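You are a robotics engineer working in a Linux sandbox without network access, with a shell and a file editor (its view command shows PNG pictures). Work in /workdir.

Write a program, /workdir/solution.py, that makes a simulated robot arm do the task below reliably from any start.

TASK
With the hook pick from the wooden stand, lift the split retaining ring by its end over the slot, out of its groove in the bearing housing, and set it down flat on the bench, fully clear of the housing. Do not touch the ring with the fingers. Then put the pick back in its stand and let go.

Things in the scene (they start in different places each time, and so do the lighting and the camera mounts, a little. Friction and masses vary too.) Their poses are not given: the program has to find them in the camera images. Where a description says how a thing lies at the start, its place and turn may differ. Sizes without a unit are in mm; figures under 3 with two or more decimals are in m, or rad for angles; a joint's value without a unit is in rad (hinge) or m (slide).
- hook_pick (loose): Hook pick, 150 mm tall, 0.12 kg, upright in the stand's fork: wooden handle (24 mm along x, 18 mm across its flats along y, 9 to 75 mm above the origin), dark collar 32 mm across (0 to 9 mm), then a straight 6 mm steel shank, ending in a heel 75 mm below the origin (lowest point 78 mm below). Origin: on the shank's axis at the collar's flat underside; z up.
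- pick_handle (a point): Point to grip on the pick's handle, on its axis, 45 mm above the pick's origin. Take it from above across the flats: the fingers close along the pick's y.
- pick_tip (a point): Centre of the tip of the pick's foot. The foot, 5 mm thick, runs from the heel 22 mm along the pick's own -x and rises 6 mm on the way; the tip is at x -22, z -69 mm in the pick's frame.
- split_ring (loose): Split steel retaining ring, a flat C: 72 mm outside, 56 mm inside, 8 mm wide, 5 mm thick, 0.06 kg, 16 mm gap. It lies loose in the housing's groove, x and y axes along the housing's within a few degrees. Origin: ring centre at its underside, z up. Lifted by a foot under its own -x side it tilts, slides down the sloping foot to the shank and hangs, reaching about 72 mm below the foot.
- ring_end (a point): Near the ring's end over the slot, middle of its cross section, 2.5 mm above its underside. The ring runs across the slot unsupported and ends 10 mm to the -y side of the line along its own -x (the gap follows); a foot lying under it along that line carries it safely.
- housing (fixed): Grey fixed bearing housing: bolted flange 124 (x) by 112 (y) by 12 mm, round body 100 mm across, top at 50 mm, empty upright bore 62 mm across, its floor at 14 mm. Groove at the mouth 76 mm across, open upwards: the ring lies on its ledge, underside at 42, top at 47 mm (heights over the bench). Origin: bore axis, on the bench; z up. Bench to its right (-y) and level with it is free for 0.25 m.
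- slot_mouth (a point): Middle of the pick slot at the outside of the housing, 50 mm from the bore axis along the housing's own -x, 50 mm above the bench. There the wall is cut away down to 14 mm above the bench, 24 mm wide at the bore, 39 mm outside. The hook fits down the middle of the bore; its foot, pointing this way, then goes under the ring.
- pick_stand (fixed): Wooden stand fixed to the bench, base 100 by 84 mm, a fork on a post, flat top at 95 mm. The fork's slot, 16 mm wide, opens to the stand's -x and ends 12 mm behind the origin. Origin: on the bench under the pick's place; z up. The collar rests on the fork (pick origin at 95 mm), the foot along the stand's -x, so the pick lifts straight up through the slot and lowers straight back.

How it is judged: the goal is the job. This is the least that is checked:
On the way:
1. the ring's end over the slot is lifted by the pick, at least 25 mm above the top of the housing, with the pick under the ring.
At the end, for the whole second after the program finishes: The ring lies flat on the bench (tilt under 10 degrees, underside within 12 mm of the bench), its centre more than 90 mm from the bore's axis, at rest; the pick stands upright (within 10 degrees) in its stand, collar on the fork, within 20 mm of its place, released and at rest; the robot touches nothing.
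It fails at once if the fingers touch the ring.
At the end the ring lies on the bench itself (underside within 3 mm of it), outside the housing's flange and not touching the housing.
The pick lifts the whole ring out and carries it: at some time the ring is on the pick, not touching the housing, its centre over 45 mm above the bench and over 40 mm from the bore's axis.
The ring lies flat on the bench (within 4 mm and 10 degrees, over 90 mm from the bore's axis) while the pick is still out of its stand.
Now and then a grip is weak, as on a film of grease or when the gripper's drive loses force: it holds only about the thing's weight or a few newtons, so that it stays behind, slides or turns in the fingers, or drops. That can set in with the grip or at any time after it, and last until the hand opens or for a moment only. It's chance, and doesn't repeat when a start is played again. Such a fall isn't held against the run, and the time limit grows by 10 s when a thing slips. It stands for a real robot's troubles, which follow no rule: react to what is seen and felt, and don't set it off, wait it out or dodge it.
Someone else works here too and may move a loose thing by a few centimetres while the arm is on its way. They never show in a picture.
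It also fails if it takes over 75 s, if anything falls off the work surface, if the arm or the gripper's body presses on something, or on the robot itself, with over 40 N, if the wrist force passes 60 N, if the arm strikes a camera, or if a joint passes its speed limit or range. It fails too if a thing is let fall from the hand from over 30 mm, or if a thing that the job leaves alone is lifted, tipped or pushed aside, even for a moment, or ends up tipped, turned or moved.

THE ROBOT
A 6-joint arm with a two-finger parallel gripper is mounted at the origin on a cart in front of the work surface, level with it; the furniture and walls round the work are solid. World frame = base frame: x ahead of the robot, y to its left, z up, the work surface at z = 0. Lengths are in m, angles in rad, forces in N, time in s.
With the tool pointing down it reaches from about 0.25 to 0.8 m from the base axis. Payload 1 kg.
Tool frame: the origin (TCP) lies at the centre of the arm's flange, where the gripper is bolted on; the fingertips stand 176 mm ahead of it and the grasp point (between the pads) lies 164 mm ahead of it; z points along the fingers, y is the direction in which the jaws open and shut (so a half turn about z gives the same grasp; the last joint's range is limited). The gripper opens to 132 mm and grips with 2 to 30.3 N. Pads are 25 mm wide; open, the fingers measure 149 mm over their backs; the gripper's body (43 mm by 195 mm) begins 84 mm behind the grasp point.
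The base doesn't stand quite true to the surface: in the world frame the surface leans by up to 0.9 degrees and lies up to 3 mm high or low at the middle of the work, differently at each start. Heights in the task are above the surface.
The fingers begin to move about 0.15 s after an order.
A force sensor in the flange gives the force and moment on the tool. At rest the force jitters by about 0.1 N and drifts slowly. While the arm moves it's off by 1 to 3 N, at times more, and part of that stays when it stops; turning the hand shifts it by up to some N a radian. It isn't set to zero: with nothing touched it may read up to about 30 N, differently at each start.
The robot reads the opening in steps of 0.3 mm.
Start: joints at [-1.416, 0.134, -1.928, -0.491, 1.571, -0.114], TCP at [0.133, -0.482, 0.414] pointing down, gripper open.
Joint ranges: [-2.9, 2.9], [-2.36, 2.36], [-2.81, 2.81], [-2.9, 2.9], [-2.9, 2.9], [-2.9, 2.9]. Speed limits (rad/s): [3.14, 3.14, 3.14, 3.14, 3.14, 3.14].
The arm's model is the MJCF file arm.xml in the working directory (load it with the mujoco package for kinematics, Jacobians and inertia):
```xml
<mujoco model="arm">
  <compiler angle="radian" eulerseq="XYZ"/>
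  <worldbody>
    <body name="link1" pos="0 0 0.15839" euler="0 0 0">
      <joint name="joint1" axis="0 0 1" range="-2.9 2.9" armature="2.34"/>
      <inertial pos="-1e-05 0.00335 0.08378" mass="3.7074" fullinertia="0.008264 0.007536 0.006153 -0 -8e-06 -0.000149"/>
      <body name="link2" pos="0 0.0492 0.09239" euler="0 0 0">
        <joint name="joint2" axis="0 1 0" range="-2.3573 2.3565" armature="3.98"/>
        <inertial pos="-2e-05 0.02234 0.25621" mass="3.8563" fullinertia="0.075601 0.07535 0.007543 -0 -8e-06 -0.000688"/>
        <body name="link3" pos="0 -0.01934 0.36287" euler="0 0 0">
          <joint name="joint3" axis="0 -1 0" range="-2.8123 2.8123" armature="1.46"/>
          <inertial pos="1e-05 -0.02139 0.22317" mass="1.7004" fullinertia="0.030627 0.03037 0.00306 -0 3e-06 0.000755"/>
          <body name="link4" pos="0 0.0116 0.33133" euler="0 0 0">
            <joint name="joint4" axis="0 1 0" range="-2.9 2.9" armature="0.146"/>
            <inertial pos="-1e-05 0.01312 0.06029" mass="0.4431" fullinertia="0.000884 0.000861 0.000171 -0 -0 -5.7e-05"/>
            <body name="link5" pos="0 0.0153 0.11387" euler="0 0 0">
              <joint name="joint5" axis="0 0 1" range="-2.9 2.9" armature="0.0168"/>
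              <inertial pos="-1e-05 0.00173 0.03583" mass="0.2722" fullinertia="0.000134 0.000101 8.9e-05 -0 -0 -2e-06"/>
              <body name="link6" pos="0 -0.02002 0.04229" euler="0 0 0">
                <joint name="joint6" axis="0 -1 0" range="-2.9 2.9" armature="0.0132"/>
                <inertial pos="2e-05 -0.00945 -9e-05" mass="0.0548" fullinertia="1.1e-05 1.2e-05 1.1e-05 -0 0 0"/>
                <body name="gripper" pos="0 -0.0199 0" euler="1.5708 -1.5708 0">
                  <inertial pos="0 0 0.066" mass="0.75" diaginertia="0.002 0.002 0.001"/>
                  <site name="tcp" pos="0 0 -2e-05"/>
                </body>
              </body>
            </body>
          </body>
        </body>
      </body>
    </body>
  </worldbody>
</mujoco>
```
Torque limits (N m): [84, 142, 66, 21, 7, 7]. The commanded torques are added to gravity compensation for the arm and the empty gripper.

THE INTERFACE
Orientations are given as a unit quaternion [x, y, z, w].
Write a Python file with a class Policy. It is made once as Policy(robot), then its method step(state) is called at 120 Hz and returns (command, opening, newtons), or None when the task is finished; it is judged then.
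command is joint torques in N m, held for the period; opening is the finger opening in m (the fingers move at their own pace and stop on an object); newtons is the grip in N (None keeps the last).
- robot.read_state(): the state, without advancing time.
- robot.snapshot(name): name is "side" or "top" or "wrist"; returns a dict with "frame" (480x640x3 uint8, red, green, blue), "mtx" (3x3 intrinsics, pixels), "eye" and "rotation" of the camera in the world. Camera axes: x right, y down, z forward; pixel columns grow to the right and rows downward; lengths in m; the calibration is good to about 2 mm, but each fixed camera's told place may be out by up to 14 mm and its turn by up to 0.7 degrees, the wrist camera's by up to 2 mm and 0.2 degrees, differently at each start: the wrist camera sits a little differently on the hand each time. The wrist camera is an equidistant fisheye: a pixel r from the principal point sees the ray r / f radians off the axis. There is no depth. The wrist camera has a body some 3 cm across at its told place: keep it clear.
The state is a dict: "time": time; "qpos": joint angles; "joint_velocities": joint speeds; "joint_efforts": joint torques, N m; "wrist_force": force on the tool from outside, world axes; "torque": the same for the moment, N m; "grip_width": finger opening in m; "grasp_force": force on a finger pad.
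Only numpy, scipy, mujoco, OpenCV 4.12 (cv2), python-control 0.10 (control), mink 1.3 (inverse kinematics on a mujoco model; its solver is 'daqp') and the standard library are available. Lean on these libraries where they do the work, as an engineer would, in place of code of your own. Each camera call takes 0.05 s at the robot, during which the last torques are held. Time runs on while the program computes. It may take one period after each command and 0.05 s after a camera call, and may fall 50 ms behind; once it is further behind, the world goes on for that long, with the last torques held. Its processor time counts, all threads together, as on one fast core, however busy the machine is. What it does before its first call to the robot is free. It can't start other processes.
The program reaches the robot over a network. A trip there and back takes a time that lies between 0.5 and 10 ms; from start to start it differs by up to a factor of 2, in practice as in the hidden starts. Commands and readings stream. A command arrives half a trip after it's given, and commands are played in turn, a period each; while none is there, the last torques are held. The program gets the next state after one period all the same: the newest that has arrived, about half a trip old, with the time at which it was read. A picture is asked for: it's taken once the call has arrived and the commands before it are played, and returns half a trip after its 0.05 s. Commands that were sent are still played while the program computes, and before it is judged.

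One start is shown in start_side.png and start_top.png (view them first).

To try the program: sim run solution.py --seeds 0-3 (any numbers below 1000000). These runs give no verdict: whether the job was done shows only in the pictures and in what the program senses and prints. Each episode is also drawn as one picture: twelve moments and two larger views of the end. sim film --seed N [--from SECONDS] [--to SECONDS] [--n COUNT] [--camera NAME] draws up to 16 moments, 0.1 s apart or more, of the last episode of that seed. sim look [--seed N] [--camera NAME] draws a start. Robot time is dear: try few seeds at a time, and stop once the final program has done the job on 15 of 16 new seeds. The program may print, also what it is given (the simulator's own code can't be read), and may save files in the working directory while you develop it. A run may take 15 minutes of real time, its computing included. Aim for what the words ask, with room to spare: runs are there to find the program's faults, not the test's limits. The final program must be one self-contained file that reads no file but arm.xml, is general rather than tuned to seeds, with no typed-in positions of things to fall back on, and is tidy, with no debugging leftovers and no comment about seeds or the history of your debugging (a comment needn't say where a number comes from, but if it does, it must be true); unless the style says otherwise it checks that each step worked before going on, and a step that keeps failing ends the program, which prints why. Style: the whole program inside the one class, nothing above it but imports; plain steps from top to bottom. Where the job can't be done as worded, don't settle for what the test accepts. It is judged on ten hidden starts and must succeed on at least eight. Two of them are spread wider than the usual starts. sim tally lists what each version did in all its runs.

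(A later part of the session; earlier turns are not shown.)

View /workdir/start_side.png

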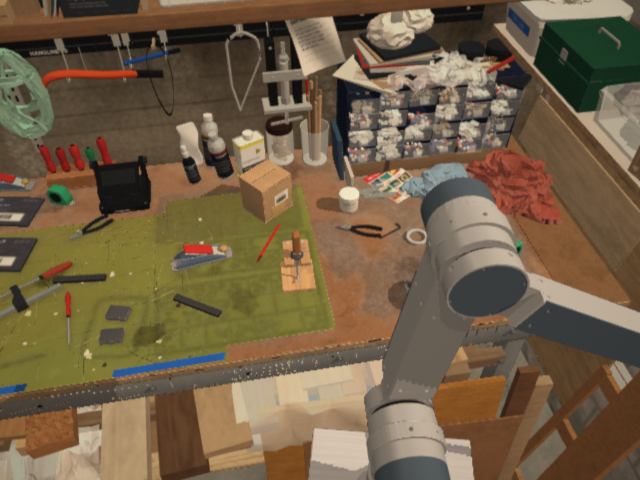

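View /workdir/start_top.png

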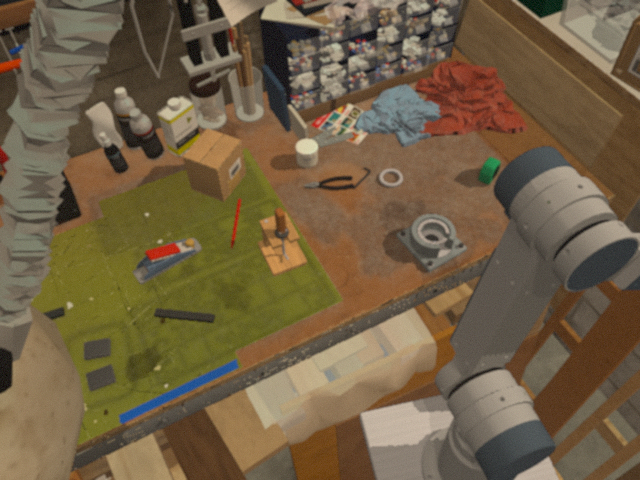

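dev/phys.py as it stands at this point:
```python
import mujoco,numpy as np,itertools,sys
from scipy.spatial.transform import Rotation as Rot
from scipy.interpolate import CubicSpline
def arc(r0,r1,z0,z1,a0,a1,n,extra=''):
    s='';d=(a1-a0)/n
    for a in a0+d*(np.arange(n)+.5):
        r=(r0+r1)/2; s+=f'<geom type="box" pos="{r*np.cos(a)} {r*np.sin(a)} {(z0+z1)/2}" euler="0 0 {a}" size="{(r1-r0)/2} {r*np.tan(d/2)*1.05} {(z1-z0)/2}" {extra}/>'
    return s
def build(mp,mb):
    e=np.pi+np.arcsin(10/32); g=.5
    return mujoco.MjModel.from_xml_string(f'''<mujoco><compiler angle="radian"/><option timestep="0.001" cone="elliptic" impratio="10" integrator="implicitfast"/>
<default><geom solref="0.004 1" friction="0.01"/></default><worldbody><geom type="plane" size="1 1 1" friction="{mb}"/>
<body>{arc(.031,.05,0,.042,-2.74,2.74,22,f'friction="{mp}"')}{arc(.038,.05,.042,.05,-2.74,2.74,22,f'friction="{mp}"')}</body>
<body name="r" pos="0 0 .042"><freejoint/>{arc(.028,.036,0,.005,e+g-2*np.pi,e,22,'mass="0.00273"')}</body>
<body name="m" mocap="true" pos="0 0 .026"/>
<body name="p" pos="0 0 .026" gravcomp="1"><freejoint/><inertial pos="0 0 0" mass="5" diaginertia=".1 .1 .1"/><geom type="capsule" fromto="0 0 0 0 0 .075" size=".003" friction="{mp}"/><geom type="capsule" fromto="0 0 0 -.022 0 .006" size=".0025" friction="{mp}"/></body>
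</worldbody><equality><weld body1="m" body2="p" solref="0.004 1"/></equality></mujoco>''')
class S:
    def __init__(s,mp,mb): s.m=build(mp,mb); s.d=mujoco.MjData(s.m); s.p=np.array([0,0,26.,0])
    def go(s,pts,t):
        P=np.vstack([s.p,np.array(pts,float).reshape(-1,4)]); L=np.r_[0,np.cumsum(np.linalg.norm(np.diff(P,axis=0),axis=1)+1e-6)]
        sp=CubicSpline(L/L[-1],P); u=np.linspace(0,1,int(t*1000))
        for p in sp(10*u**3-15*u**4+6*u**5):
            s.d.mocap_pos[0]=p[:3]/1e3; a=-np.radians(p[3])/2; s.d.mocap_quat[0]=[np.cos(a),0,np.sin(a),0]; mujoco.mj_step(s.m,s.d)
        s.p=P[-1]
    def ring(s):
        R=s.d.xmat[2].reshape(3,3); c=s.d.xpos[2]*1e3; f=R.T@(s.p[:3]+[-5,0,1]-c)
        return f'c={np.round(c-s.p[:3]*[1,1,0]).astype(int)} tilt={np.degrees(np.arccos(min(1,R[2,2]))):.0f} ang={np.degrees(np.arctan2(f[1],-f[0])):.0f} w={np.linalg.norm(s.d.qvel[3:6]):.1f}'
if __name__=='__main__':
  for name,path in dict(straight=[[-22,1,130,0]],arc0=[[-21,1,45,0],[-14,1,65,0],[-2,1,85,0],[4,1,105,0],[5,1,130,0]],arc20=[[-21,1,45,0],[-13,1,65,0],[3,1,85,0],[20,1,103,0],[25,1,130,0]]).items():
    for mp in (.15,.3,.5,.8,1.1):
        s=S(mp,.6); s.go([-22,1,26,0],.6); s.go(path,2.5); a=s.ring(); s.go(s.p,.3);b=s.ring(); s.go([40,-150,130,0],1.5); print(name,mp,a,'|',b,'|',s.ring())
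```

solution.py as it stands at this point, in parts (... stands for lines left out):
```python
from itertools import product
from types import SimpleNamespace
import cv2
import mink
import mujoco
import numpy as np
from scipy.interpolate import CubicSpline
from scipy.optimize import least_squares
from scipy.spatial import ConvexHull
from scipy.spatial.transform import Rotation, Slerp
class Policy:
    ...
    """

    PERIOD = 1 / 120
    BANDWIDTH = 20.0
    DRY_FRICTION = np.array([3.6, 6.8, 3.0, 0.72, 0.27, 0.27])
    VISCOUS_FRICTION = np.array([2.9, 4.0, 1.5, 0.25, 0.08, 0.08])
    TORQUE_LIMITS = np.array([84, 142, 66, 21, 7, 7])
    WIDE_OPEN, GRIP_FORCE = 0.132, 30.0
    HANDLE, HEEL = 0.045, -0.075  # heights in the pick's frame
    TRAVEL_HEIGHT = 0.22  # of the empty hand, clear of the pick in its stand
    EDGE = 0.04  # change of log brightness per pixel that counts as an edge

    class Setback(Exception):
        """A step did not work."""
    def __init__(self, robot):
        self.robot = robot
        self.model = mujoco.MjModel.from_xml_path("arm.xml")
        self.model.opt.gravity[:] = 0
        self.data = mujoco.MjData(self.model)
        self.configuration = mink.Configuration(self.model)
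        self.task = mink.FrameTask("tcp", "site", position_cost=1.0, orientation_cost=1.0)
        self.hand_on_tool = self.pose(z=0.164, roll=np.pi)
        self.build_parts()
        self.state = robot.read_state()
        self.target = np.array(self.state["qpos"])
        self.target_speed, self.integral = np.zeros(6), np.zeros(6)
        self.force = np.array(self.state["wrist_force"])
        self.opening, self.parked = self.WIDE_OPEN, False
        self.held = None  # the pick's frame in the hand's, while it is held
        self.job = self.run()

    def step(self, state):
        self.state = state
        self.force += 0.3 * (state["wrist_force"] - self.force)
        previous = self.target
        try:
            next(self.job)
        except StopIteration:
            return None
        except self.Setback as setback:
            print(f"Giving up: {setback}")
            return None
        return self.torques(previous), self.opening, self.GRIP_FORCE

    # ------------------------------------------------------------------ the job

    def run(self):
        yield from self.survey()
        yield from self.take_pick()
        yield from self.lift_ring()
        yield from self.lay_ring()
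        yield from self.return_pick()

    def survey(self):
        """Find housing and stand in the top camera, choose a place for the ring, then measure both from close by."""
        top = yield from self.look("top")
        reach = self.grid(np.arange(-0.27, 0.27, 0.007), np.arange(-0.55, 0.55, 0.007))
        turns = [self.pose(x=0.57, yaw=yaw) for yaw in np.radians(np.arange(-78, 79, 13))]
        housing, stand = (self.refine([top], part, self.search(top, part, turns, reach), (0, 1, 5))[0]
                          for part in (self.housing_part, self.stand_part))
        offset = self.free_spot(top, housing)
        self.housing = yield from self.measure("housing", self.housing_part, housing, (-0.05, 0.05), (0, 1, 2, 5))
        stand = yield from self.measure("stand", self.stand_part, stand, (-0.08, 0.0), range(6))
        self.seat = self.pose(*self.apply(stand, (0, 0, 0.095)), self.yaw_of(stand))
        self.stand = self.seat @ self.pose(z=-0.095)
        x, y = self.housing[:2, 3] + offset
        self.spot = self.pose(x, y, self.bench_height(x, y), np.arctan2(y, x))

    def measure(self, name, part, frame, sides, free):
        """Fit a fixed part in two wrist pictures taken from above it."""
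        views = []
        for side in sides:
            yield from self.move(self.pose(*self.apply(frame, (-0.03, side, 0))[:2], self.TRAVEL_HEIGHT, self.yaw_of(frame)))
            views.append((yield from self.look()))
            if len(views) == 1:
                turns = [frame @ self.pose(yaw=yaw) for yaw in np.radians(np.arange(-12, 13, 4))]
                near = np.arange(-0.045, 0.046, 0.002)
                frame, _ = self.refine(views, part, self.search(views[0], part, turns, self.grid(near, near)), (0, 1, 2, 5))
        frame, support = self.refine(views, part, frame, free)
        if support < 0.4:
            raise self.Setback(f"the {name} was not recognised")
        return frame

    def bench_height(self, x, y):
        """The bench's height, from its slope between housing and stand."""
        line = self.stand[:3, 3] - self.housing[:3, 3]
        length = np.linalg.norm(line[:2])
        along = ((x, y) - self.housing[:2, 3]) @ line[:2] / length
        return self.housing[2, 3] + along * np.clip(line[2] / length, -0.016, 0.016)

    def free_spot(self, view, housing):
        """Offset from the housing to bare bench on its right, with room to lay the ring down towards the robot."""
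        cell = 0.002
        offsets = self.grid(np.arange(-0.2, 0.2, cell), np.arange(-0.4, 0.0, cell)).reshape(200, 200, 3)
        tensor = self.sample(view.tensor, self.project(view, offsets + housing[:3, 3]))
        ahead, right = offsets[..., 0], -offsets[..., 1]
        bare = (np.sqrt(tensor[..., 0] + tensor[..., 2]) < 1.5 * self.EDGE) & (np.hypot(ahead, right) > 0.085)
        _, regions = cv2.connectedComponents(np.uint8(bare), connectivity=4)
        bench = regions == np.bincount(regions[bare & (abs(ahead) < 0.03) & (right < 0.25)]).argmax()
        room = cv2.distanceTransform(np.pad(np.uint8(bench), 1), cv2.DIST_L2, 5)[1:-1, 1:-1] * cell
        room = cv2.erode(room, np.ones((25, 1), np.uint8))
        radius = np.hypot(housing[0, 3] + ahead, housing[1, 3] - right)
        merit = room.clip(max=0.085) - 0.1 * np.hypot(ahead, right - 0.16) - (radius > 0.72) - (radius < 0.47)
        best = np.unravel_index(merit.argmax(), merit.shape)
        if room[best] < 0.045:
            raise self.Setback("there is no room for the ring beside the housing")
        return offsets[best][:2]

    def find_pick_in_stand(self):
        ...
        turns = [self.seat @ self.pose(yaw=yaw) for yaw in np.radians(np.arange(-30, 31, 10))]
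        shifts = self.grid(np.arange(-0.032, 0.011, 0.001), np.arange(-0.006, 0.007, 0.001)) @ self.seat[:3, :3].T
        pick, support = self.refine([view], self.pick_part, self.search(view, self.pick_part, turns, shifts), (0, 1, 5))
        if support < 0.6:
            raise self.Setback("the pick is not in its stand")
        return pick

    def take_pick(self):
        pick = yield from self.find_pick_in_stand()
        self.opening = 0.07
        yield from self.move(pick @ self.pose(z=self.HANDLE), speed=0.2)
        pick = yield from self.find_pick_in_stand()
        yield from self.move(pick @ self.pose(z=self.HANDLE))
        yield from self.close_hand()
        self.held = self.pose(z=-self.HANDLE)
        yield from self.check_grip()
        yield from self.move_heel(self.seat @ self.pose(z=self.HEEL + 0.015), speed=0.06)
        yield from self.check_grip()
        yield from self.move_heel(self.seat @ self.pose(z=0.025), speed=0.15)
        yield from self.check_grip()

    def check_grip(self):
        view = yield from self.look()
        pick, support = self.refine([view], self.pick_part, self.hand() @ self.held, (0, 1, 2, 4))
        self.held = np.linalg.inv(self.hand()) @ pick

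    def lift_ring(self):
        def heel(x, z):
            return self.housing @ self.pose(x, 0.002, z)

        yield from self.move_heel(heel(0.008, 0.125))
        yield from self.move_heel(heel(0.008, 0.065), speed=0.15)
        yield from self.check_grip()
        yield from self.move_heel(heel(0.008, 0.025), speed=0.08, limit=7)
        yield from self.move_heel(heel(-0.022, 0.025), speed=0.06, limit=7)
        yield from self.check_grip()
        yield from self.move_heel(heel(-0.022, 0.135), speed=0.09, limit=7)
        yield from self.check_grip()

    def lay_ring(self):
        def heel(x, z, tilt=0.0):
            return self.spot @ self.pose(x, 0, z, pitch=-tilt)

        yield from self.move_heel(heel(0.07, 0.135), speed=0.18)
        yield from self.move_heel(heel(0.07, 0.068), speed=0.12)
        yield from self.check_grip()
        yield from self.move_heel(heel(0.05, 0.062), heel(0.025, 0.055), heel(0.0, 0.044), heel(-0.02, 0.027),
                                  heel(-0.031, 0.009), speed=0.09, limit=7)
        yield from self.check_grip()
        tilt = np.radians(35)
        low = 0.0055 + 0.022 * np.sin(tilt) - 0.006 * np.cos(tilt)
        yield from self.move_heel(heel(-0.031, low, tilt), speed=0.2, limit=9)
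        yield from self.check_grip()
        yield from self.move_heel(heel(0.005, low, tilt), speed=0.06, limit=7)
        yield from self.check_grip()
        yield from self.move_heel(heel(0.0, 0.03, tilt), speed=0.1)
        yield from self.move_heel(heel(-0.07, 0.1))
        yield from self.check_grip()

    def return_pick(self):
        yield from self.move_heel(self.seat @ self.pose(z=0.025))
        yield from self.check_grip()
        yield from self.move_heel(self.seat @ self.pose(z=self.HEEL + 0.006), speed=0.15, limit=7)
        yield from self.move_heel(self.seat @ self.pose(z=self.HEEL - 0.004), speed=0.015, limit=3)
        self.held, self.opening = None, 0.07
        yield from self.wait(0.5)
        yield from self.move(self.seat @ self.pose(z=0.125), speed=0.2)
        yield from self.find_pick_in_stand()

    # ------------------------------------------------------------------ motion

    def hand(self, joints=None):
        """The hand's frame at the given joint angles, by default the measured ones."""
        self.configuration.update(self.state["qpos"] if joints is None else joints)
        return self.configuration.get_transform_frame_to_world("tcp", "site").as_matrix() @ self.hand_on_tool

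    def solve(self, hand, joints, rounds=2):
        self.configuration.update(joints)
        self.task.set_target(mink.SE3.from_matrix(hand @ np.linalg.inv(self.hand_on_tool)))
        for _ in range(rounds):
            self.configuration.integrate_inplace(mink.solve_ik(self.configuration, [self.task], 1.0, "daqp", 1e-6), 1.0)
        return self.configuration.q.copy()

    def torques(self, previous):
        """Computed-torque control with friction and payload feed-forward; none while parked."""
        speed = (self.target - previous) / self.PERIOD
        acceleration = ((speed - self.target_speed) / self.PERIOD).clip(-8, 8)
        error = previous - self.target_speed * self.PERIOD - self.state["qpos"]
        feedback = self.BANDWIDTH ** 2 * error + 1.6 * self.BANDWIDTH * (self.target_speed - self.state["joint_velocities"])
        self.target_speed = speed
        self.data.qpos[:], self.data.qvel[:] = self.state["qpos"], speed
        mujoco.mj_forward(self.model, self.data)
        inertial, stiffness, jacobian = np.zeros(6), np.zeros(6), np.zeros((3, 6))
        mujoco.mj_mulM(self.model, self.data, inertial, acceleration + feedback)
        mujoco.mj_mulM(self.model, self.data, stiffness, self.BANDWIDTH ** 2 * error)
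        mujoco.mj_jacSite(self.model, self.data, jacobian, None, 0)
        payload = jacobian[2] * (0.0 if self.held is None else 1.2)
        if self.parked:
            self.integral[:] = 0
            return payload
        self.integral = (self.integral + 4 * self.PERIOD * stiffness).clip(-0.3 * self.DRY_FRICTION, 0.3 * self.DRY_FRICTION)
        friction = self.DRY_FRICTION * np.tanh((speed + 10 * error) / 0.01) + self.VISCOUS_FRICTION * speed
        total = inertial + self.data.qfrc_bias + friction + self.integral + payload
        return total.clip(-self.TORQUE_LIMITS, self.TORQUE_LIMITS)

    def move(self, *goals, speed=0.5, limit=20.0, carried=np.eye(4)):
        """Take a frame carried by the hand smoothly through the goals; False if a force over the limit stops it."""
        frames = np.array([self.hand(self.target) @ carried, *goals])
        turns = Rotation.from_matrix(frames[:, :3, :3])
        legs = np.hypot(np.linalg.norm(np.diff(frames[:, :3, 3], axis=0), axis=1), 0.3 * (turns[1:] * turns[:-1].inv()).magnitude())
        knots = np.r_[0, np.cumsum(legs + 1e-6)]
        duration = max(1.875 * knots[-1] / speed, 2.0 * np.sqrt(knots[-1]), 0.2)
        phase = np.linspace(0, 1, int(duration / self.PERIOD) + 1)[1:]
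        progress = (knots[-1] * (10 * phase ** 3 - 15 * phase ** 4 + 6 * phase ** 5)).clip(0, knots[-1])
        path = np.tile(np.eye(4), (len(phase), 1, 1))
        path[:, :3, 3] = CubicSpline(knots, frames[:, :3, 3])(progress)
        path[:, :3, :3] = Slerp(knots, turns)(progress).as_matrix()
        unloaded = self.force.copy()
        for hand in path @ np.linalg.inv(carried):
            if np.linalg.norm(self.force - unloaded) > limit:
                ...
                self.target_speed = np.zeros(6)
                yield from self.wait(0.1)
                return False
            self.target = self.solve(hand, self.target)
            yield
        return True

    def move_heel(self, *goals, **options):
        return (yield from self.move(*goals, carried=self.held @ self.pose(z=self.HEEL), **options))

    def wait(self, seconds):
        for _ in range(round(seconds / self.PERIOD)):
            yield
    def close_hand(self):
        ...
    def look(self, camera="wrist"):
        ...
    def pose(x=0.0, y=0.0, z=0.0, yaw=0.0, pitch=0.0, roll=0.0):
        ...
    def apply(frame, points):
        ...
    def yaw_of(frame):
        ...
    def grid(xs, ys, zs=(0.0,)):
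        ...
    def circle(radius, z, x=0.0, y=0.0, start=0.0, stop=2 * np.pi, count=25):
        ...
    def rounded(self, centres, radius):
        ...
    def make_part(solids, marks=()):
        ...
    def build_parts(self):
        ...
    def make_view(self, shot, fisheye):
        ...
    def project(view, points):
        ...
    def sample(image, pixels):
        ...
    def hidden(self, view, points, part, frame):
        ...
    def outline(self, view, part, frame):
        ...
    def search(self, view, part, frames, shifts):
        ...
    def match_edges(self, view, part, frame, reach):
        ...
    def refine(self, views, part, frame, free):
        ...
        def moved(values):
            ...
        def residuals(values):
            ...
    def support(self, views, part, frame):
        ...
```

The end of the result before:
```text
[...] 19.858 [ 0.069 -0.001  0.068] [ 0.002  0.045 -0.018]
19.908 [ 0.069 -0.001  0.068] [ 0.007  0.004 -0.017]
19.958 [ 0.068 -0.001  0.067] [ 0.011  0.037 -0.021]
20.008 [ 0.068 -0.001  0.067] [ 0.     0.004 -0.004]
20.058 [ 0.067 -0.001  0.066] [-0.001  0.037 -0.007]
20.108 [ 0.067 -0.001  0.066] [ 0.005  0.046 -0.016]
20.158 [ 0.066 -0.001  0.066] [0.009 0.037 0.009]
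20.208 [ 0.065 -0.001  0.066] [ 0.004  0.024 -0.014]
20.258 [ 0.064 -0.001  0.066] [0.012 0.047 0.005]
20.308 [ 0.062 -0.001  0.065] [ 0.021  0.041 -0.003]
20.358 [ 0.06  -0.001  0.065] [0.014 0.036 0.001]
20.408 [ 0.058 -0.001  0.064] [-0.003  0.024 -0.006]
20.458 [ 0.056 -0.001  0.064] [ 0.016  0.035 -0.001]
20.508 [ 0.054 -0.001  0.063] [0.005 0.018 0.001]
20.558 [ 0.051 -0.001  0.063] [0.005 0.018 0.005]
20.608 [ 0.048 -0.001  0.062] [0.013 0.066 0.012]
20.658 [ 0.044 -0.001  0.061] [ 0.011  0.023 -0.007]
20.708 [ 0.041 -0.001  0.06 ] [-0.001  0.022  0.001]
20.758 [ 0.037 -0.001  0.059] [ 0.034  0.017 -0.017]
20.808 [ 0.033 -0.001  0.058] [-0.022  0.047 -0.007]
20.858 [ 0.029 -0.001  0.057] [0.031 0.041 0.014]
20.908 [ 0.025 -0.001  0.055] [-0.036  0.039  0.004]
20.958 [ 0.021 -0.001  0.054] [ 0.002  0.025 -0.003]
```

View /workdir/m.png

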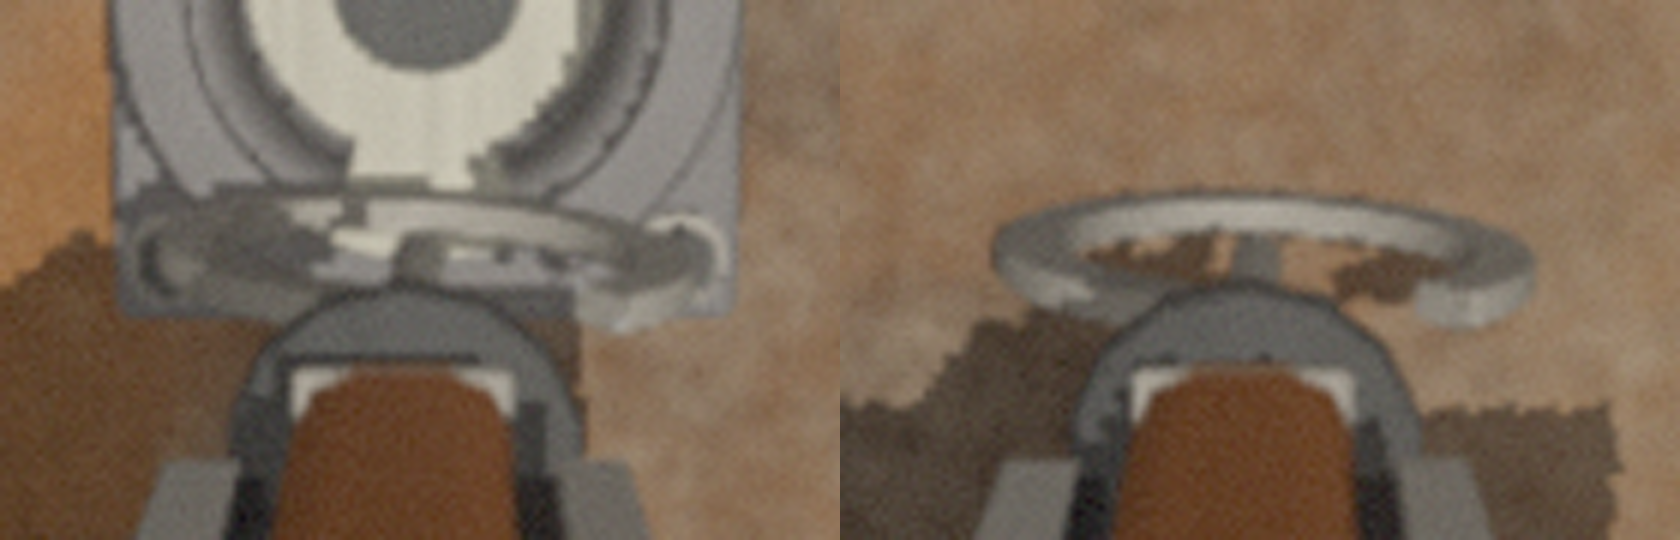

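```bash
cd /workdir; sim film --seed 1 --from 20.3 --to 21.8 --n 16 --camera wrist; sim film --seed 1 --from 20.3 --to 21.8 --n 16 --camera top; python -c "
import cv2;print(cv2.imread('pics/part_1_1.png').shape)"; ls pics | tail -4
```

View /workdir/pics/part_1_1.png

```text
picture: /workdir/pics/part_1_1.png
picture: /workdir/pics/part_2_1.png
(900, 1200, 3)
look_9.png
part_0_1.png
part_1_1.png
part_2_1.png
```

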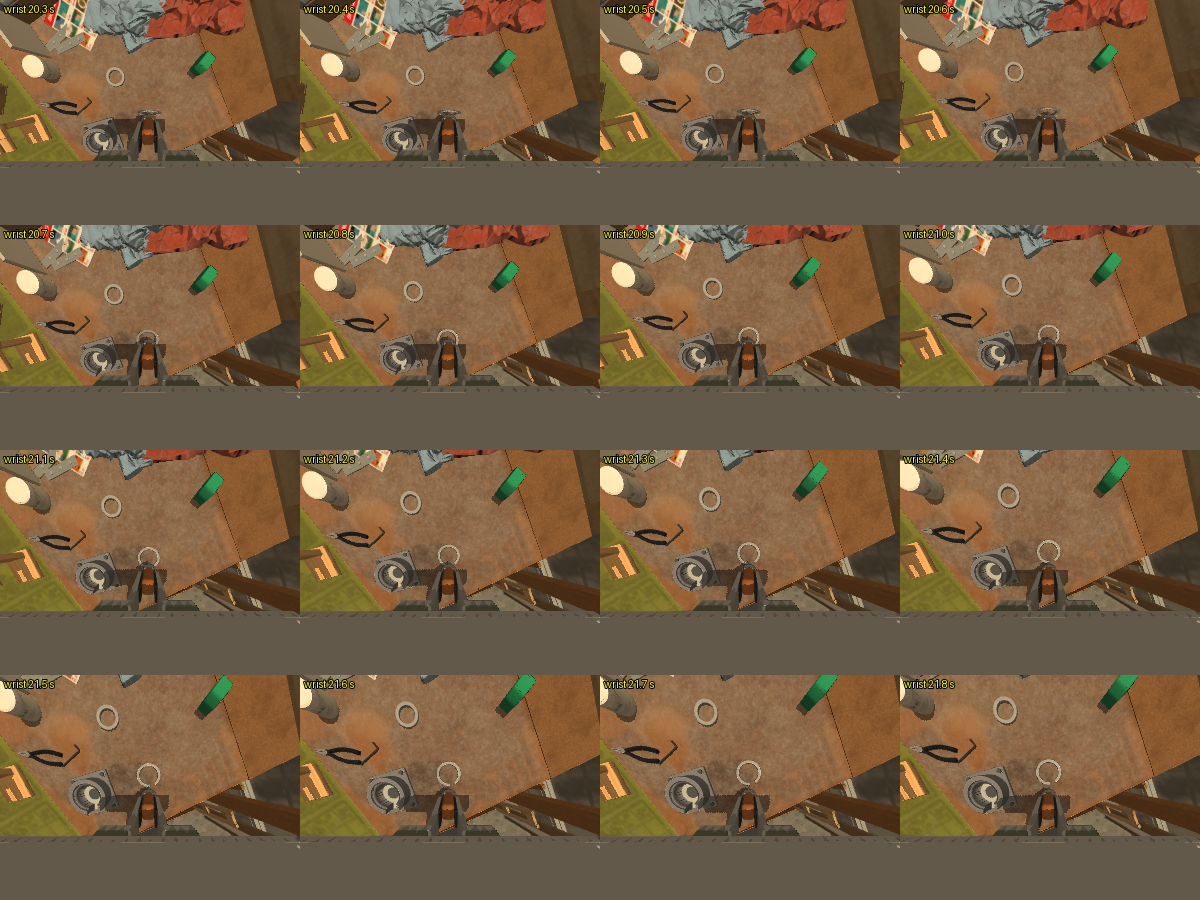

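```bash
cd /workdir; cat > dev/ld.py <<'E'
import sys,pickle,numpy as np,cv2,time; sys.path.insert(0,'.')
from solution import Policy,Rotation
v=Policy.__new__(Policy); v.build_parts()
np.set_printoptions(suppress=True,linewidth=170,precision=3)
def fmt(f): return np.r_[f[:3,3]*1e3,np.degrees(Rotation.from_matrix(f[:3,:3]).as_euler('ZYX'))].round(1)
def load(s): return pickle.load(open(f'data/s{s}.pkl','rb'))
def view(p):
    w=v.make_view(p,p['fisheye']); h=p['hand']; g=p['width']/2+.0085; w.frame=p['frame']
    w.blockers=[(v.hand_part,h)]+[(v.finger_part,h@v.pose(y=y)) for y in (-g,g)]; return w
def draw(w,items,half=80,s=4):
    c=np.mean([v.project(w,v.apply(f,p.points)).mean(0) for p,f in items[:1]],0); o=np.clip(c-half,0,[640-2*half,480-2*half]).astype(int)
    im=cv2.resize(np.uint8(255*(w.frame[o[1]:o[1]+2*half,o[0]:o[0]+2*half,::-1]/255)**.75),None,fx=s,fy=s,interpolation=cv2.INTER_CUBIC)
    for p,f in items:
        for u in v.project(w,v.outline(w,p,f)[0]): cv2.circle(im,tuple(np.round((u-o+.5)*s-.5).astype(int).tolist()),1,(0,0,255),-1)
    return im
def tile(I,n,name):
    I=list(I)
    while len(I)%n: I.append(I[0]*0)
    cv2.imwrite(name,np.vstack([np.hstack(I[i:i+n]) for i in range(0,len(I),n)]))
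E
cat > dev/t4.py <<'E'
exec(open('dev/ld.py').read())
log,pics,notes,fr=load(1); W=[view(p) for p in pics]
for w,p in zip(W[7:19],pics[7:19]): w.blockers.append((v.pick_part,p['fits'][0][1]))
print(fmt(fr['spot']))
for k in ([1],[2],[1,2],[10],[11],[12],[1,2,3],[1,2,10,11,12,13]):
    f,s=v.refine([W[i] for i in k],v.housing_part,fr['housing'],(0,1,2,5)); print(k,fmt(f),s)
n=np.arange(-.06,.06,.002)
R=v.search(W[14],v.ring_part,[fr['spot']],v.grid(n,n)); 
for k in ([14],[15],[16],[14,15,16]): f,s=v.refine([W[i] for i in k],v.ring_part,R,(0,1,2)); print(k,fmt(np.linalg.inv(fr['spot'])@f),s)
for i in (13,14,15,16): print(i,v.apply(np.linalg.inv(fr['spot'])@pics[i]['fits'][0][1],[(0,0,-.075),(-.022,0,-.069)])*1e3)
tile([draw(W[1],[(v.housing_part,fr['housing'])],80,5),draw(W[14],[(v.ring_part,f)],80,5)],2,'m.png')
E
python dev/t4.py
```

View /workdir/m.png

```text
[ 574.5 -137.8   -4.8  -13.5    0.     0. ]
[1] [574.4  32.6  -3.5   2.2   0.    0. ] 0.7427717002110591
[2] [574.6  31.8  -3.2   2.4   0.    0. ] 0.770041552931025
[1, 2] [574.5  32.2  -2.7   2.3   0.    0. ] 0.7402629507823397
[10] [574.5  32.2  -1.6   2.2   0.    0. ] 0.8400527312067292
[11] [574.4  32.1  -2.1   2.2   0.    0. ] 0.7816954860613041
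[12] [574.6  32.2  -2.7   2.2   0.    0. ] 0.685444601098958
[1, 2, 3] [574.6  32.   -1.7   2.2   0.    0. ] 0.7266693620740592
[1, 2, 10, 11, 12, 13] [574.5  32.3  -1.5   2.3   0.    0. ] 0.7273100730180313
[14] [15.9  1.4  5.5 -0.   0.   0. ] 0.9411158791630623
[15] [15.1  1.3  4.4 -0.   0.   0. ] 0.9218630467964527
[16] [20.3  1.8 -2.8 -0.   0.   0. ] 0.1345377881116616
[14, 15, 16] [15.8  1.4  3.6 -0.   0.   0. ] 0.7138104437679473
13 [[70.582 -0.063 67.863]
 [48.548 -0.091 73.739]]
14 [[-31.169   0.018   9.214]
 [-53.162   0.023  15.237]]
15 [[-29.242  -0.06   15.172]
 [-50.597  -0.044   7.176]]
16 [[  5.552   0.671  14.883]
 [-15.89    0.633   7.122]]
```

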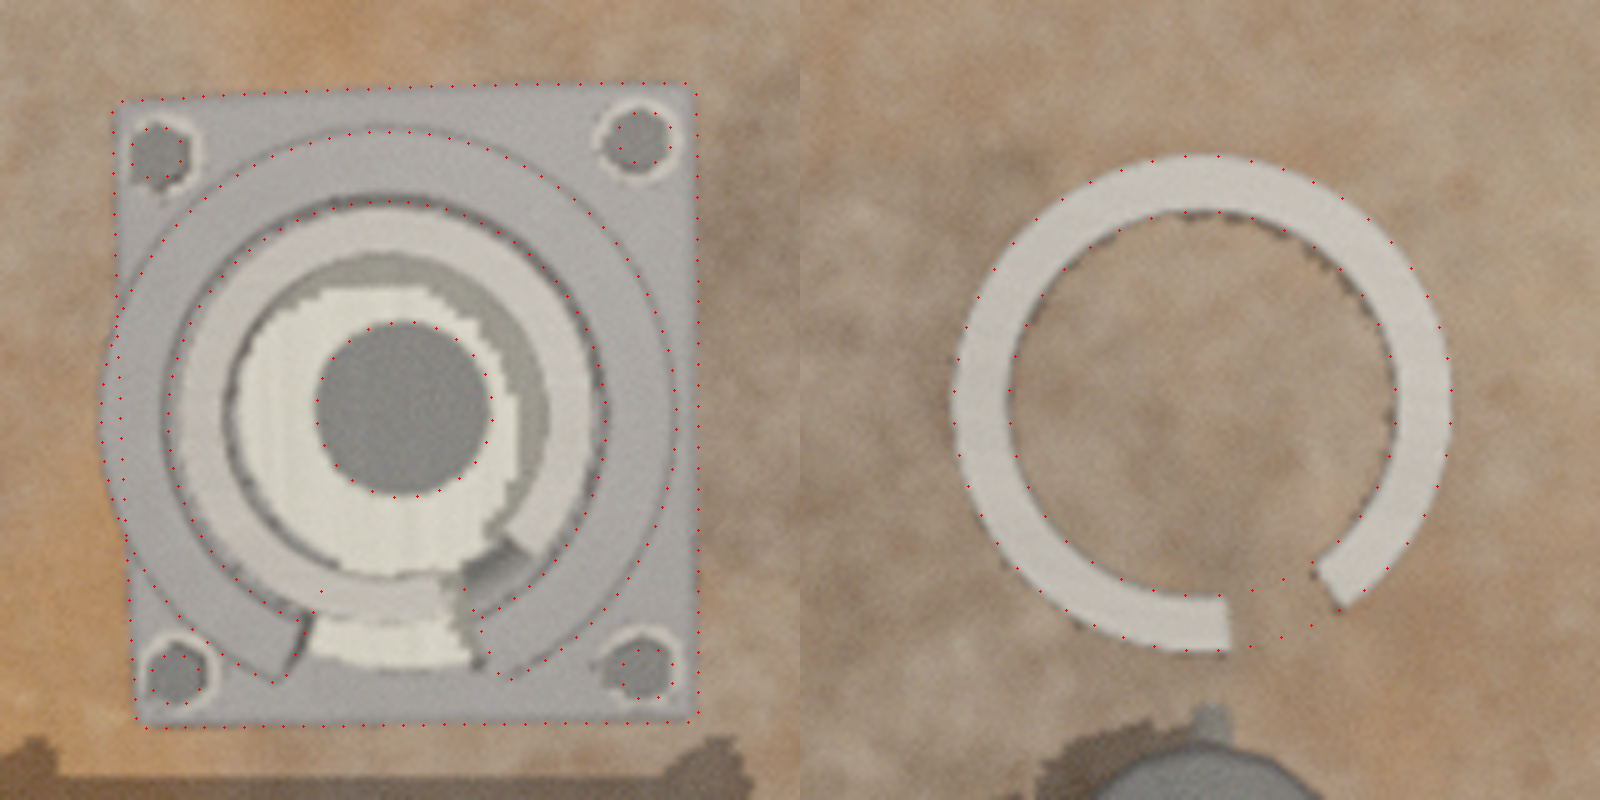

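```bash
cd /workdir; python - <<'E'
s=open('dev/phys.py').read()
s=s.replace("def build(mp,mb):","def build(mp,mb,n=22,turn=0):").replace("e+g-2*np.pi,e,22,'mass=\"0.00273\"')","e+g-2*np.pi+turn,e+turn,n,f'mass=\"{.06/n}\"')").replace("def __init__(s,mp,mb): s.m=build(mp,mb);","def __init__(s,mp,mb,n=22,turn=0): s.m=build(mp,mb,n,turn); s.turn=turn; s.tr=[];")
s=s.replace("mujoco.mj_step(s.m,s.d)\n","mujoco.mj_step(s.m,s.d); s.tr.append(np.r_[p,s.d.qpos[:7]])\n")
open('dev/phys.py','w').write(s)
E
cat > dev/phys3.py <<'E'
import sys; sys.path.insert(0,'dev')
from phys import *
from multiprocessing import Pool
P={'old':([(70,68),(50,62),(25,55),(0,44),(-20,27),(-31,9)],90),
 'oldfast':([(70,68),(50,62),(25,55),(0,44),(-20,27),(-31,9)],200),
 'A':([(95,72),(70,63.5),(45,59.5),(20,53.5),(-5,42),(-24,26),(-35,8)],200),
 'B':([(95,72),(70,63.5),(45,59.5),(20,53.5),(-5,42),(-24,26),(-35,8)],120),
 'C':([(95,78),(70,66),(45,60),(20,52),(-3,40),(-21,25),(-32,8)],200),
 'D':([(95,72),(70,63.5),(45,59.5),(20,53.5),(-5,42),(-24,26),(-35,8)],280),}
def one(a):
    k,turn,seed=a; r=np.random.default_rng(seed); mp=r.uniform(.2,1); mb=r.uniform(.3,1); dz=r.uniform(-2,2); n=r.choice([14,18,24,36,48])
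    s=S(mp,mb,n,np.radians(turn+r.uniform(-4,4))); path,sp=P[k]
    s.go([-22,0,26,0],.5); s.go([-22,0,135,0],2); s.go([path[0][0],-150,135,0],1.8); s.go([path[0][0],-150,path[0][1]+dz,0],1); s.go(s.p,.2)
    L=np.linalg.norm(np.diff(path,axis=0),axis=1).sum(); s.tr=[]
    s.go([[x,-150,z+dz,0] for x,z in path[1:]],1.875*L/sp); tr=np.array(s.tr)
    R=Rotation=Rot.from_quat(tr[:,[8,9,10,7]]); c=tr[:,4:7]*1e3
    top=c+R.apply([-32,0,0]); fall=-np.diff(top[:,2]).min()*1e3
    f=R[-1].inv().apply(tr[-1,:3]+[-8,0,1]-c[-1]); ang=np.degrees(np.arctan2(f[1],-f[0])+s.turn)+18
    t=np.radians(35); low=2.5+22*np.sin(t)-6*np.cos(t)+2.5; x=path[-1][0]
    s.go([x,-150,low+dz/2,35],1.3); s.go([x+38,-150,low+dz/2,35],1); s.go([x+33,-150,50,35],.7)
    return fall,ang,s.d.qpos[2]<.002 and s.d.xmat[2][8]>.99,s.d.qpos[0]*1e3,c[-1,0]-x
with Pool(4) as p:
  for k in P:
    for turn in (0,9):
        r=np.array(p.map(one,[(k,turn,i) for i in range(20)]),float)
        print(k,turn,'fell',(r[:,0]>400).sum(),'margin',np.sort(r[:,1])[[0,1,2,10]].round(),'down',r[:,2].sum(),'x',r[:,3].min().round(),r[:,3].max().round(),'rel',r[:,4].min().round(),r[:,4].max().round(),flush=True)
E
python dev/phys3.py
```

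```text
old 0 fell 5 margin [-29. -28. -28.   5.] down 20.0 x -20.0 20.0 rel 13.0 28.0
old 9 fell 1 margin [-40.  -2.  -1.  17.] down 20.0 x -20.0 18.0 rel 13.0 30.0
oldfast 0 fell 1 margin [-13.   3.   4.  13.] down 20.0 x -20.0 -6.0 rel 13.0 25.0
oldfast 9 fell 0 margin [ 2. 10. 12. 22.] down 20.0 x -20.0 -12.0 rel 13.0 24.0
A 0 fell 0 margin [ 5.  9.  9. 14.] down 20.0 x -22.0 -16.0 rel 14.0 24.0
A 9 fell 0 margin [14. 14. 15. 23.] down 20.0 x -22.0 -15.0 rel 14.0 24.0
B 0 fell 1 margin [-1.  3.  3.  9.] down 20.0 x -22.0 23.0 rel 14.0 32.0
B 9 fell 0 margin [ 5.  6.  8. 18.] down 20.0 x -22.0 -15.0 rel 14.0 24.0
C 0 fell 0 margin [ 2.  2.  5. 13.] down 20.0 x -22.0 -13.0 rel 12.0 24.0
C 9 fell 0 margin [10. 11. 12. 20.] down 20.0 x -22.0 -12.0 rel 12.0 24.0
D 0 fell 0 margin [ 7. 12. 13. 16.] down 20.0 x -22.0 -16.0 rel 14.0 24.0
D 9 fell 0 margin [17. 18. 19. 24.] down 20.0 x -23.0 -15.0 rel 14.0 24.0
```

```bash
cd /workdir; python - <<'E'
s=open('dev/head.txt').read()
def between(s,a,b,new):
    i=s.index(a); j=s.index(b,i); return s[:i]+new+s[j:]
s=s.replace("self.target_speed, self.integral = np.zeros(6), np.zeros(6)","self.target_speed, self.target_acceleration, self.integral = np.zeros((3, 6))")
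s=s.replace("        previous = self.target\n","        self.target_speed = self.target_acceleration = np.zeros(6)\n").replace("self.torques(previous)","self.torques()")
s=s.replace("        self.job = self.run()","        self.slipped = self.bench_felt = self.ring_done = False\n        self.job = self.run()")
s=s.replace("    WIDE_OPEN,","    JOINT_SPEED = 1.8\n    WIDE_OPEN,")
s=between(s,"    def run(self):","    def survey",'''    def run(self):
        yield from self.survey()
        for _ in range(4):
            try:
                yield from self.take_pick()
                if not self.bench_felt and not self.slipped:
                    yield from self.feel_bench()
                if not self.ring_done and not self.slipped and (yield from self.lift_ring()):
                    yield from self.lay_ring()
                yield from self.return_pick()
                if self.ring_done:
                    return
            except self.Setback as setback:
                print(setback)
                yield from self.explore()
                return
        raise self.Setback("the job failed four times")

    def explore(self):
        self.held, self.opening = None, self.WIDE_OPEN
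        yield from self.look()
        here = self.hand()
        yield from self.move(self.pose(*here[:2, 3], 0.27, self.yaw_of(here)))
        for dx, dy in ((0, 0), (-0.06, 0.08), (-0.06, -0.08)):
            yield from self.move(self.pose(*here[:2, 3] + (dx, dy), 0.25, self.yaw_of(here)))
            yield from self.look()

''')
s=s.replace('''        x, y = self.housing[:2, 3] + offset
        self.spot = self.pose(x, y, self.bench_height(x, y), np.arctan2(y, x))
''','''        self.spot = self.pose(*self.housing[:3, 3] + offset)
''').replace("(-0.05, 0.05), (0, 1, 2, 5))","(-0.09, 0.09), (0, 1, 2, 5))").replace("(-0.08, 0.0), range(6))","(-0.1, 0.0), range(6))")
s=between(s,"    def bench_height","    def free_spot","")
s=s.replace("np.ones((25, 1), np.uint8)","np.ones((41, 1), np.uint8)").replace("(radius > 0.72) - (radius < 0.47)","(radius > 0.67) - (radius < 0.48)").replace("offsets[best][:2]","offsets[best]")
s=between(s,"    def take_pick","    # ------------------------------------------------------------------ motion",'''    def take_pick(self):
        """Grip the handle and lift the pick out of its stand; stops low in the fork if the grip does not hold."""
        pick = yield from self.find_pick_in_stand()
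        self.opening = 0.07
        yield from self.move(pick @ self.pose(z=self.HANDLE), speed=0.2)
        pick = yield from self.find_pick_in_stand()
        yield from self.move(pick @ self.pose(z=self.HANDLE))
        yield from self.close_hand()
        self.held = self.pose(z=-self.HANDLE)
        yield from self.check_grip()
        self.slipped = False
        for rise in (0.015, 0.1):
            yield from self.move_heel(self.seat @ self.pose(z=self.HEEL + rise), speed=0.2, limit=8)
            if not (yield from self.check_grip()):
                return

    def check_grip(self):
        """See how the pick sits in the fingers; False if it has shifted."""
        view = yield from self.look()
        hand, free = self.hand(), (0, 1, 2, 4)
        pick, support = self.refine([view], self.pick_part, hand @ self.held, free)
        if support < 0.75:
            middle = hand @ self.pose(y=self.held[1, 3])
            poses = [middle @ self.pose(pitch=pitch) @ self.pose(z=z - self.HANDLE)
                     for pitch in np.radians(np.arange(-48, 49, 4)) for z in (-0.028, -0.004, 0.02)]
            shifts = self.grid(np.arange(-0.015, 0.016, 0.001), [0], np.arange(-0.012, 0.013, 0.002)) @ hand[:3, :3].T
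            other = self.refine([view], self.pick_part, self.search(view, self.pick_part, poses, shifts), free)
            pick, support = max((pick, support), other, key=lambda fit: fit[1])
        if support < 0.45:
            raise self.Setback("the pick is not seen in the hand")
        seen, ends = np.linalg.inv(hand) @ pick, [(0, 0, self.HEEL), (0, 0, self.HANDLE)]
        shifted = np.linalg.norm(self.apply(seen, ends) - self.apply(self.held, ends), axis=1).max() > 0.003
        if shifted or not self.bench_felt:
            self.held = seen
        self.slipped |= shifted
        return not shifted

    def feel_bench(self):
        """Touch the bench with the heel where the ring is to go: laying it down needs that height exactly."""
        yield from self.move_heel(self.spot @ self.pose(z=0.125))
        if (yield from self.check_grip()):
            yield from self.move_heel(self.spot @ self.pose(z=0.014), speed=0.25, limit=7)
            touched = not (yield from self.move_heel(self.spot @ self.pose(z=-0.007), speed=0.025, limit=4))
            height = self.apply(self.hand() @ self.held, (0, 0, self.HEEL))[2] - 0.003
            yield from self.move_heel(self.spot @ self.pose(z=0.085), speed=0.3)
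            if (yield from self.check_grip()) and touched and abs(height - self.spot[2, 3]) < 0.008:
                self.spot[2, 3], self.bench_felt = height, True

    def lift_ring(self):
        """Hook the ring a little to the side away from its gap and lift it; False if it is still in its groove."""
        def heel(x, z):
            return self.housing @ self.pose(yaw=np.radians(-9)) @ self.pose(x, 0, z)

        yield from self.move_heel(heel(0.008, 0.085))
        if not (yield from self.check_grip()):
            return False
        if (yield from self.move_heel(heel(0.008, 0.026), speed=0.12, limit=7)) and (yield from self.check_grip()):
            yield from self.move_heel(heel(-0.022, 0.026), speed=0.07, limit=7)
            yield from self.move_heel(heel(-0.022, 0.048), speed=0.07, limit=7)
            if (yield from self.check_grip()):
                yield from self.move_heel(heel(-0.022, 0.135), speed=0.1, limit=10)
                yield from self.check_grip()
                return True
            yield from self.move_heel(heel(-0.022, 0.026), speed=0.07, limit=7)
            yield from self.move_heel(heel(0.008, 0.026), speed=0.07, limit=7)
        yield from self.move_heel(heel(0.008, 0.085), speed=0.12, limit=7)
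        return False

    def lay_ring(self):
        """Trail the hanging ring onto the bench, then slope the foot down so that it slides out from under the ring."""
        def heel(x, z, tilt=0.0):
            return self.spot @ self.pose(x, 0, z, pitch=-tilt)

        yield from self.move_heel(heel(0.08, 0.135), speed=0.22)
        yield from self.check_grip()
        yield from self.move_heel(heel(0.08, 0.072), speed=0.14)
        yield from self.check_grip()
        # Touch down briskly and shallowly: a ring left standing on its rim rolls its gap round to the foot.
        sweep = [(0.055, 0.0635), (0.03, 0.0595), (0.005, 0.0535), (-0.02, 0.042), (-0.039, 0.026), (-0.05, 0.008)]
        yield from self.move_heel(*(heel(x, z) for x, z in sweep), speed=0.24, limit=9)
        yield from self.check_grip()
        tilt = np.radians(35)
        low = 0.006 + 0.022 * np.sin(tilt) - 0.006 * np.cos(tilt)
        yield from self.move_heel(heel(-0.05, low, tilt), speed=0.3, limit=9)
        yield from self.check_grip()
        yield from self.move_heel(heel(-0.015, low, tilt), speed=0.08, limit=7)
        yield from self.check_grip()
        yield from self.move_heel(heel(-0.018, 0.035, tilt), speed=0.15)
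        yield from self.move_heel(heel(-0.05, 0.125))
        yield from self.check_grip()
        self.ring_done = True

    def return_pick(self):
        heel = self.apply(self.hand() @ self.held, (0, 0, self.HEEL))
        if np.linalg.norm(heel[:2] - self.seat[:2, 3]) > 0.03:
            above = self.seat @ self.pose(z=0.028)
            if heel[2] < above[2, 3] - 0.015:
                yield from self.move_heel(self.pose(*heel[:2], above[2, 3], self.yaw_of(self.hand())))
            yield from self.move_heel(above)
            yield from self.check_grip()
        yield from self.move_heel(self.seat @ self.pose(z=self.HEEL + 0.006), speed=0.2, limit=7)
        yield from self.move_heel(self.seat @ self.pose(z=self.HEEL - 0.004), speed=0.025, limit=3)
        self.held, self.opening = None, 0.07
        yield from self.wait(0.4)
        yield from self.move(self.seat @ self.pose(z=0.125), speed=0.3)
        yield from self.find_pick_in_stand()

''')
s=between(s,"    def solve(","    def move_heel",'''    def solve(self, hand, joints):
        """Joint angles near the given ones that put the hand at a frame; None if it is out of reach."""
        self.configuration.update(joints)
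        self.task.set_target(mink.SE3.from_matrix(hand @ np.linalg.inv(self.hand_on_tool)))
        for _ in range(12):
            if np.linalg.norm(self.task.compute_error(self.configuration)) < 1e-5:
                joints = self.configuration.q.copy()
                return joints if np.all(abs(joints) < self.model.jnt_range[:, 1] - 0.08) else None
            self.configuration.integrate_inplace(mink.solve_ik(self.configuration, [self.task], 1.0, "daqp", 1e-6), 1.0)
        return None

    def torques(self):
        """Computed-torque control with friction and payload feed-forward; only the payload while parked."""
        speed = self.target_speed
        error = self.target - 1.5 * self.PERIOD * speed - self.state["qpos"]
        self.data.qpos[:], self.data.qvel[:] = self.state["qpos"], speed
        mujoco.mj_forward(self.model, self.data)
        inertia, jacobian = np.zeros((6, 6)), np.zeros((3, 6))
        mujoco.mj_fullM(self.model, self.data, inertia)
        mujoco.mj_jacSite(self.model, self.data, jacobian, None, 0)
        payload = jacobian[2] * (0.0 if self.held is None else 1.2)
        if self.parked:
            self.integral = np.zeros(6)
            return payload
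        spring = inertia @ error * self.BANDWIDTH ** 2
        damper = inertia @ (speed - self.PERIOD * self.target_acceleration - self.state["joint_velocities"]) * 1.6 * self.BANDWIDTH
        self.integral = (self.integral + 4 * self.PERIOD * spring).clip(-0.3 * self.DRY_FRICTION, 0.3 * self.DRY_FRICTION)
        friction = self.DRY_FRICTION * np.tanh((speed + 10 * error) / 0.01) + self.VISCOUS_FRICTION * speed
        total = inertia @ self.target_acceleration + self.data.qfrc_bias + spring + damper + self.integral + friction + payload
        return total.clip(-self.TORQUE_LIMITS, self.TORQUE_LIMITS)

    def plan(self, frames, carried, joints):
        """Joint angles along a smooth path of a frame carried by the hand, and its length; no angles if out of reach."""
        frames = np.array(frames)
        turns = Rotation.from_matrix(frames[:, :3, :3])
        legs = np.hypot(np.linalg.norm(np.diff(frames[:, :3, 3], axis=0), axis=1), 0.3 * (turns[1:] * turns[:-1].inv()).magnitude())
        knots = np.r_[0, np.cumsum(legs + 1e-6)]
        stations = np.linspace(0, knots[-1], 2 * len(frames) + int(knots[-1] / 0.04))[1:]
        path = [joints]
        for place, turn in zip(CubicSpline(knots, frames[:, :3, 3])(stations), Slerp(knots, turns)(stations).as_matrix()):
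            frame = self.pose(*place)
            frame[:3, :3] = turn
            path.append(self.solve(frame @ np.linalg.inv(carried), path[-1]))
            if path[-1] is None:
                return None, knots[-1]
        return np.array(path), knots[-1]

    def move(self, *goals, speed=0.55, limit=20.0, carried=np.eye(4)):
        """Take a frame carried by the hand through the goals; False if a force over the limit stops it."""
        path, length = self.plan([self.hand(self.target) @ carried, *goals], carried, self.target)
        if path is None:
            raise self.Setback("a place is out of the arm's reach")
        spline = CubicSpline(np.linspace(0, 1, len(path)), path)
        steepest = abs(np.diff(path, axis=0)).max() * (len(path) - 1)
        duration = max(1.875 * length / speed, 1.875 * steepest / self.JOINT_SPEED, 2.0 * np.sqrt(length), 0.2)
        phase = np.linspace(0, 1, int(duration / self.PERIOD) + 1)
        angles = spline(10 * phase ** 3 - 15 * phase ** 4 + 6 * phase ** 5)
        speeds = np.gradient(angles, self.PERIOD, axis=0)
        unloaded = self.force.copy()
        for setpoint in zip(angles, speeds, np.gradient(speeds, self.PERIOD, axis=0)):
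            if self.held is not None and self.state["grip_width"] < 0.012:
                yield from self.stop()
                raise self.Setback("the pick fell from the hand")
            if np.linalg.norm(self.force - unloaded) > limit:
                yield from self.stop()
                return False
            self.target, self.target_speed, self.target_acceleration = setpoint
            yield
        return True

    def stop(self):
        """Brake along the present direction of travel."""
        self.target, speed = np.array(self.state["qpos"]), np.array(self.state["joint_velocities"])
        count = int(abs(speed).max() / (8 * self.PERIOD))
        for left in range(count, 0, -1):
            self.target_speed, self.target_acceleration = speed * left / count, -speed / (count * self.PERIOD)
            self.target = self.target + self.PERIOD * self.target_speed
            yield
        yield from self.wait(0.1)

''')
open('dev/head.txt','w').write(s)
E
python -c "
import mujoco;print(mujoco.__version__,mujoco.mj_fullM.__doc__)"
cat dev/head.txt dev/vision.txt > solution.py
```

```text
3.10.0 mj_fullM(m: mujoco._structs.MjModel, d: mujoco._structs.MjData, dst: typing.Annotated[numpy.typing.NDArray[numpy.float64], "[m, n]", "flags.writeable", "flags.c_contiguous"]) -> None

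Convert sparse inertia matrix into full (i.e. dense) matrix.
```

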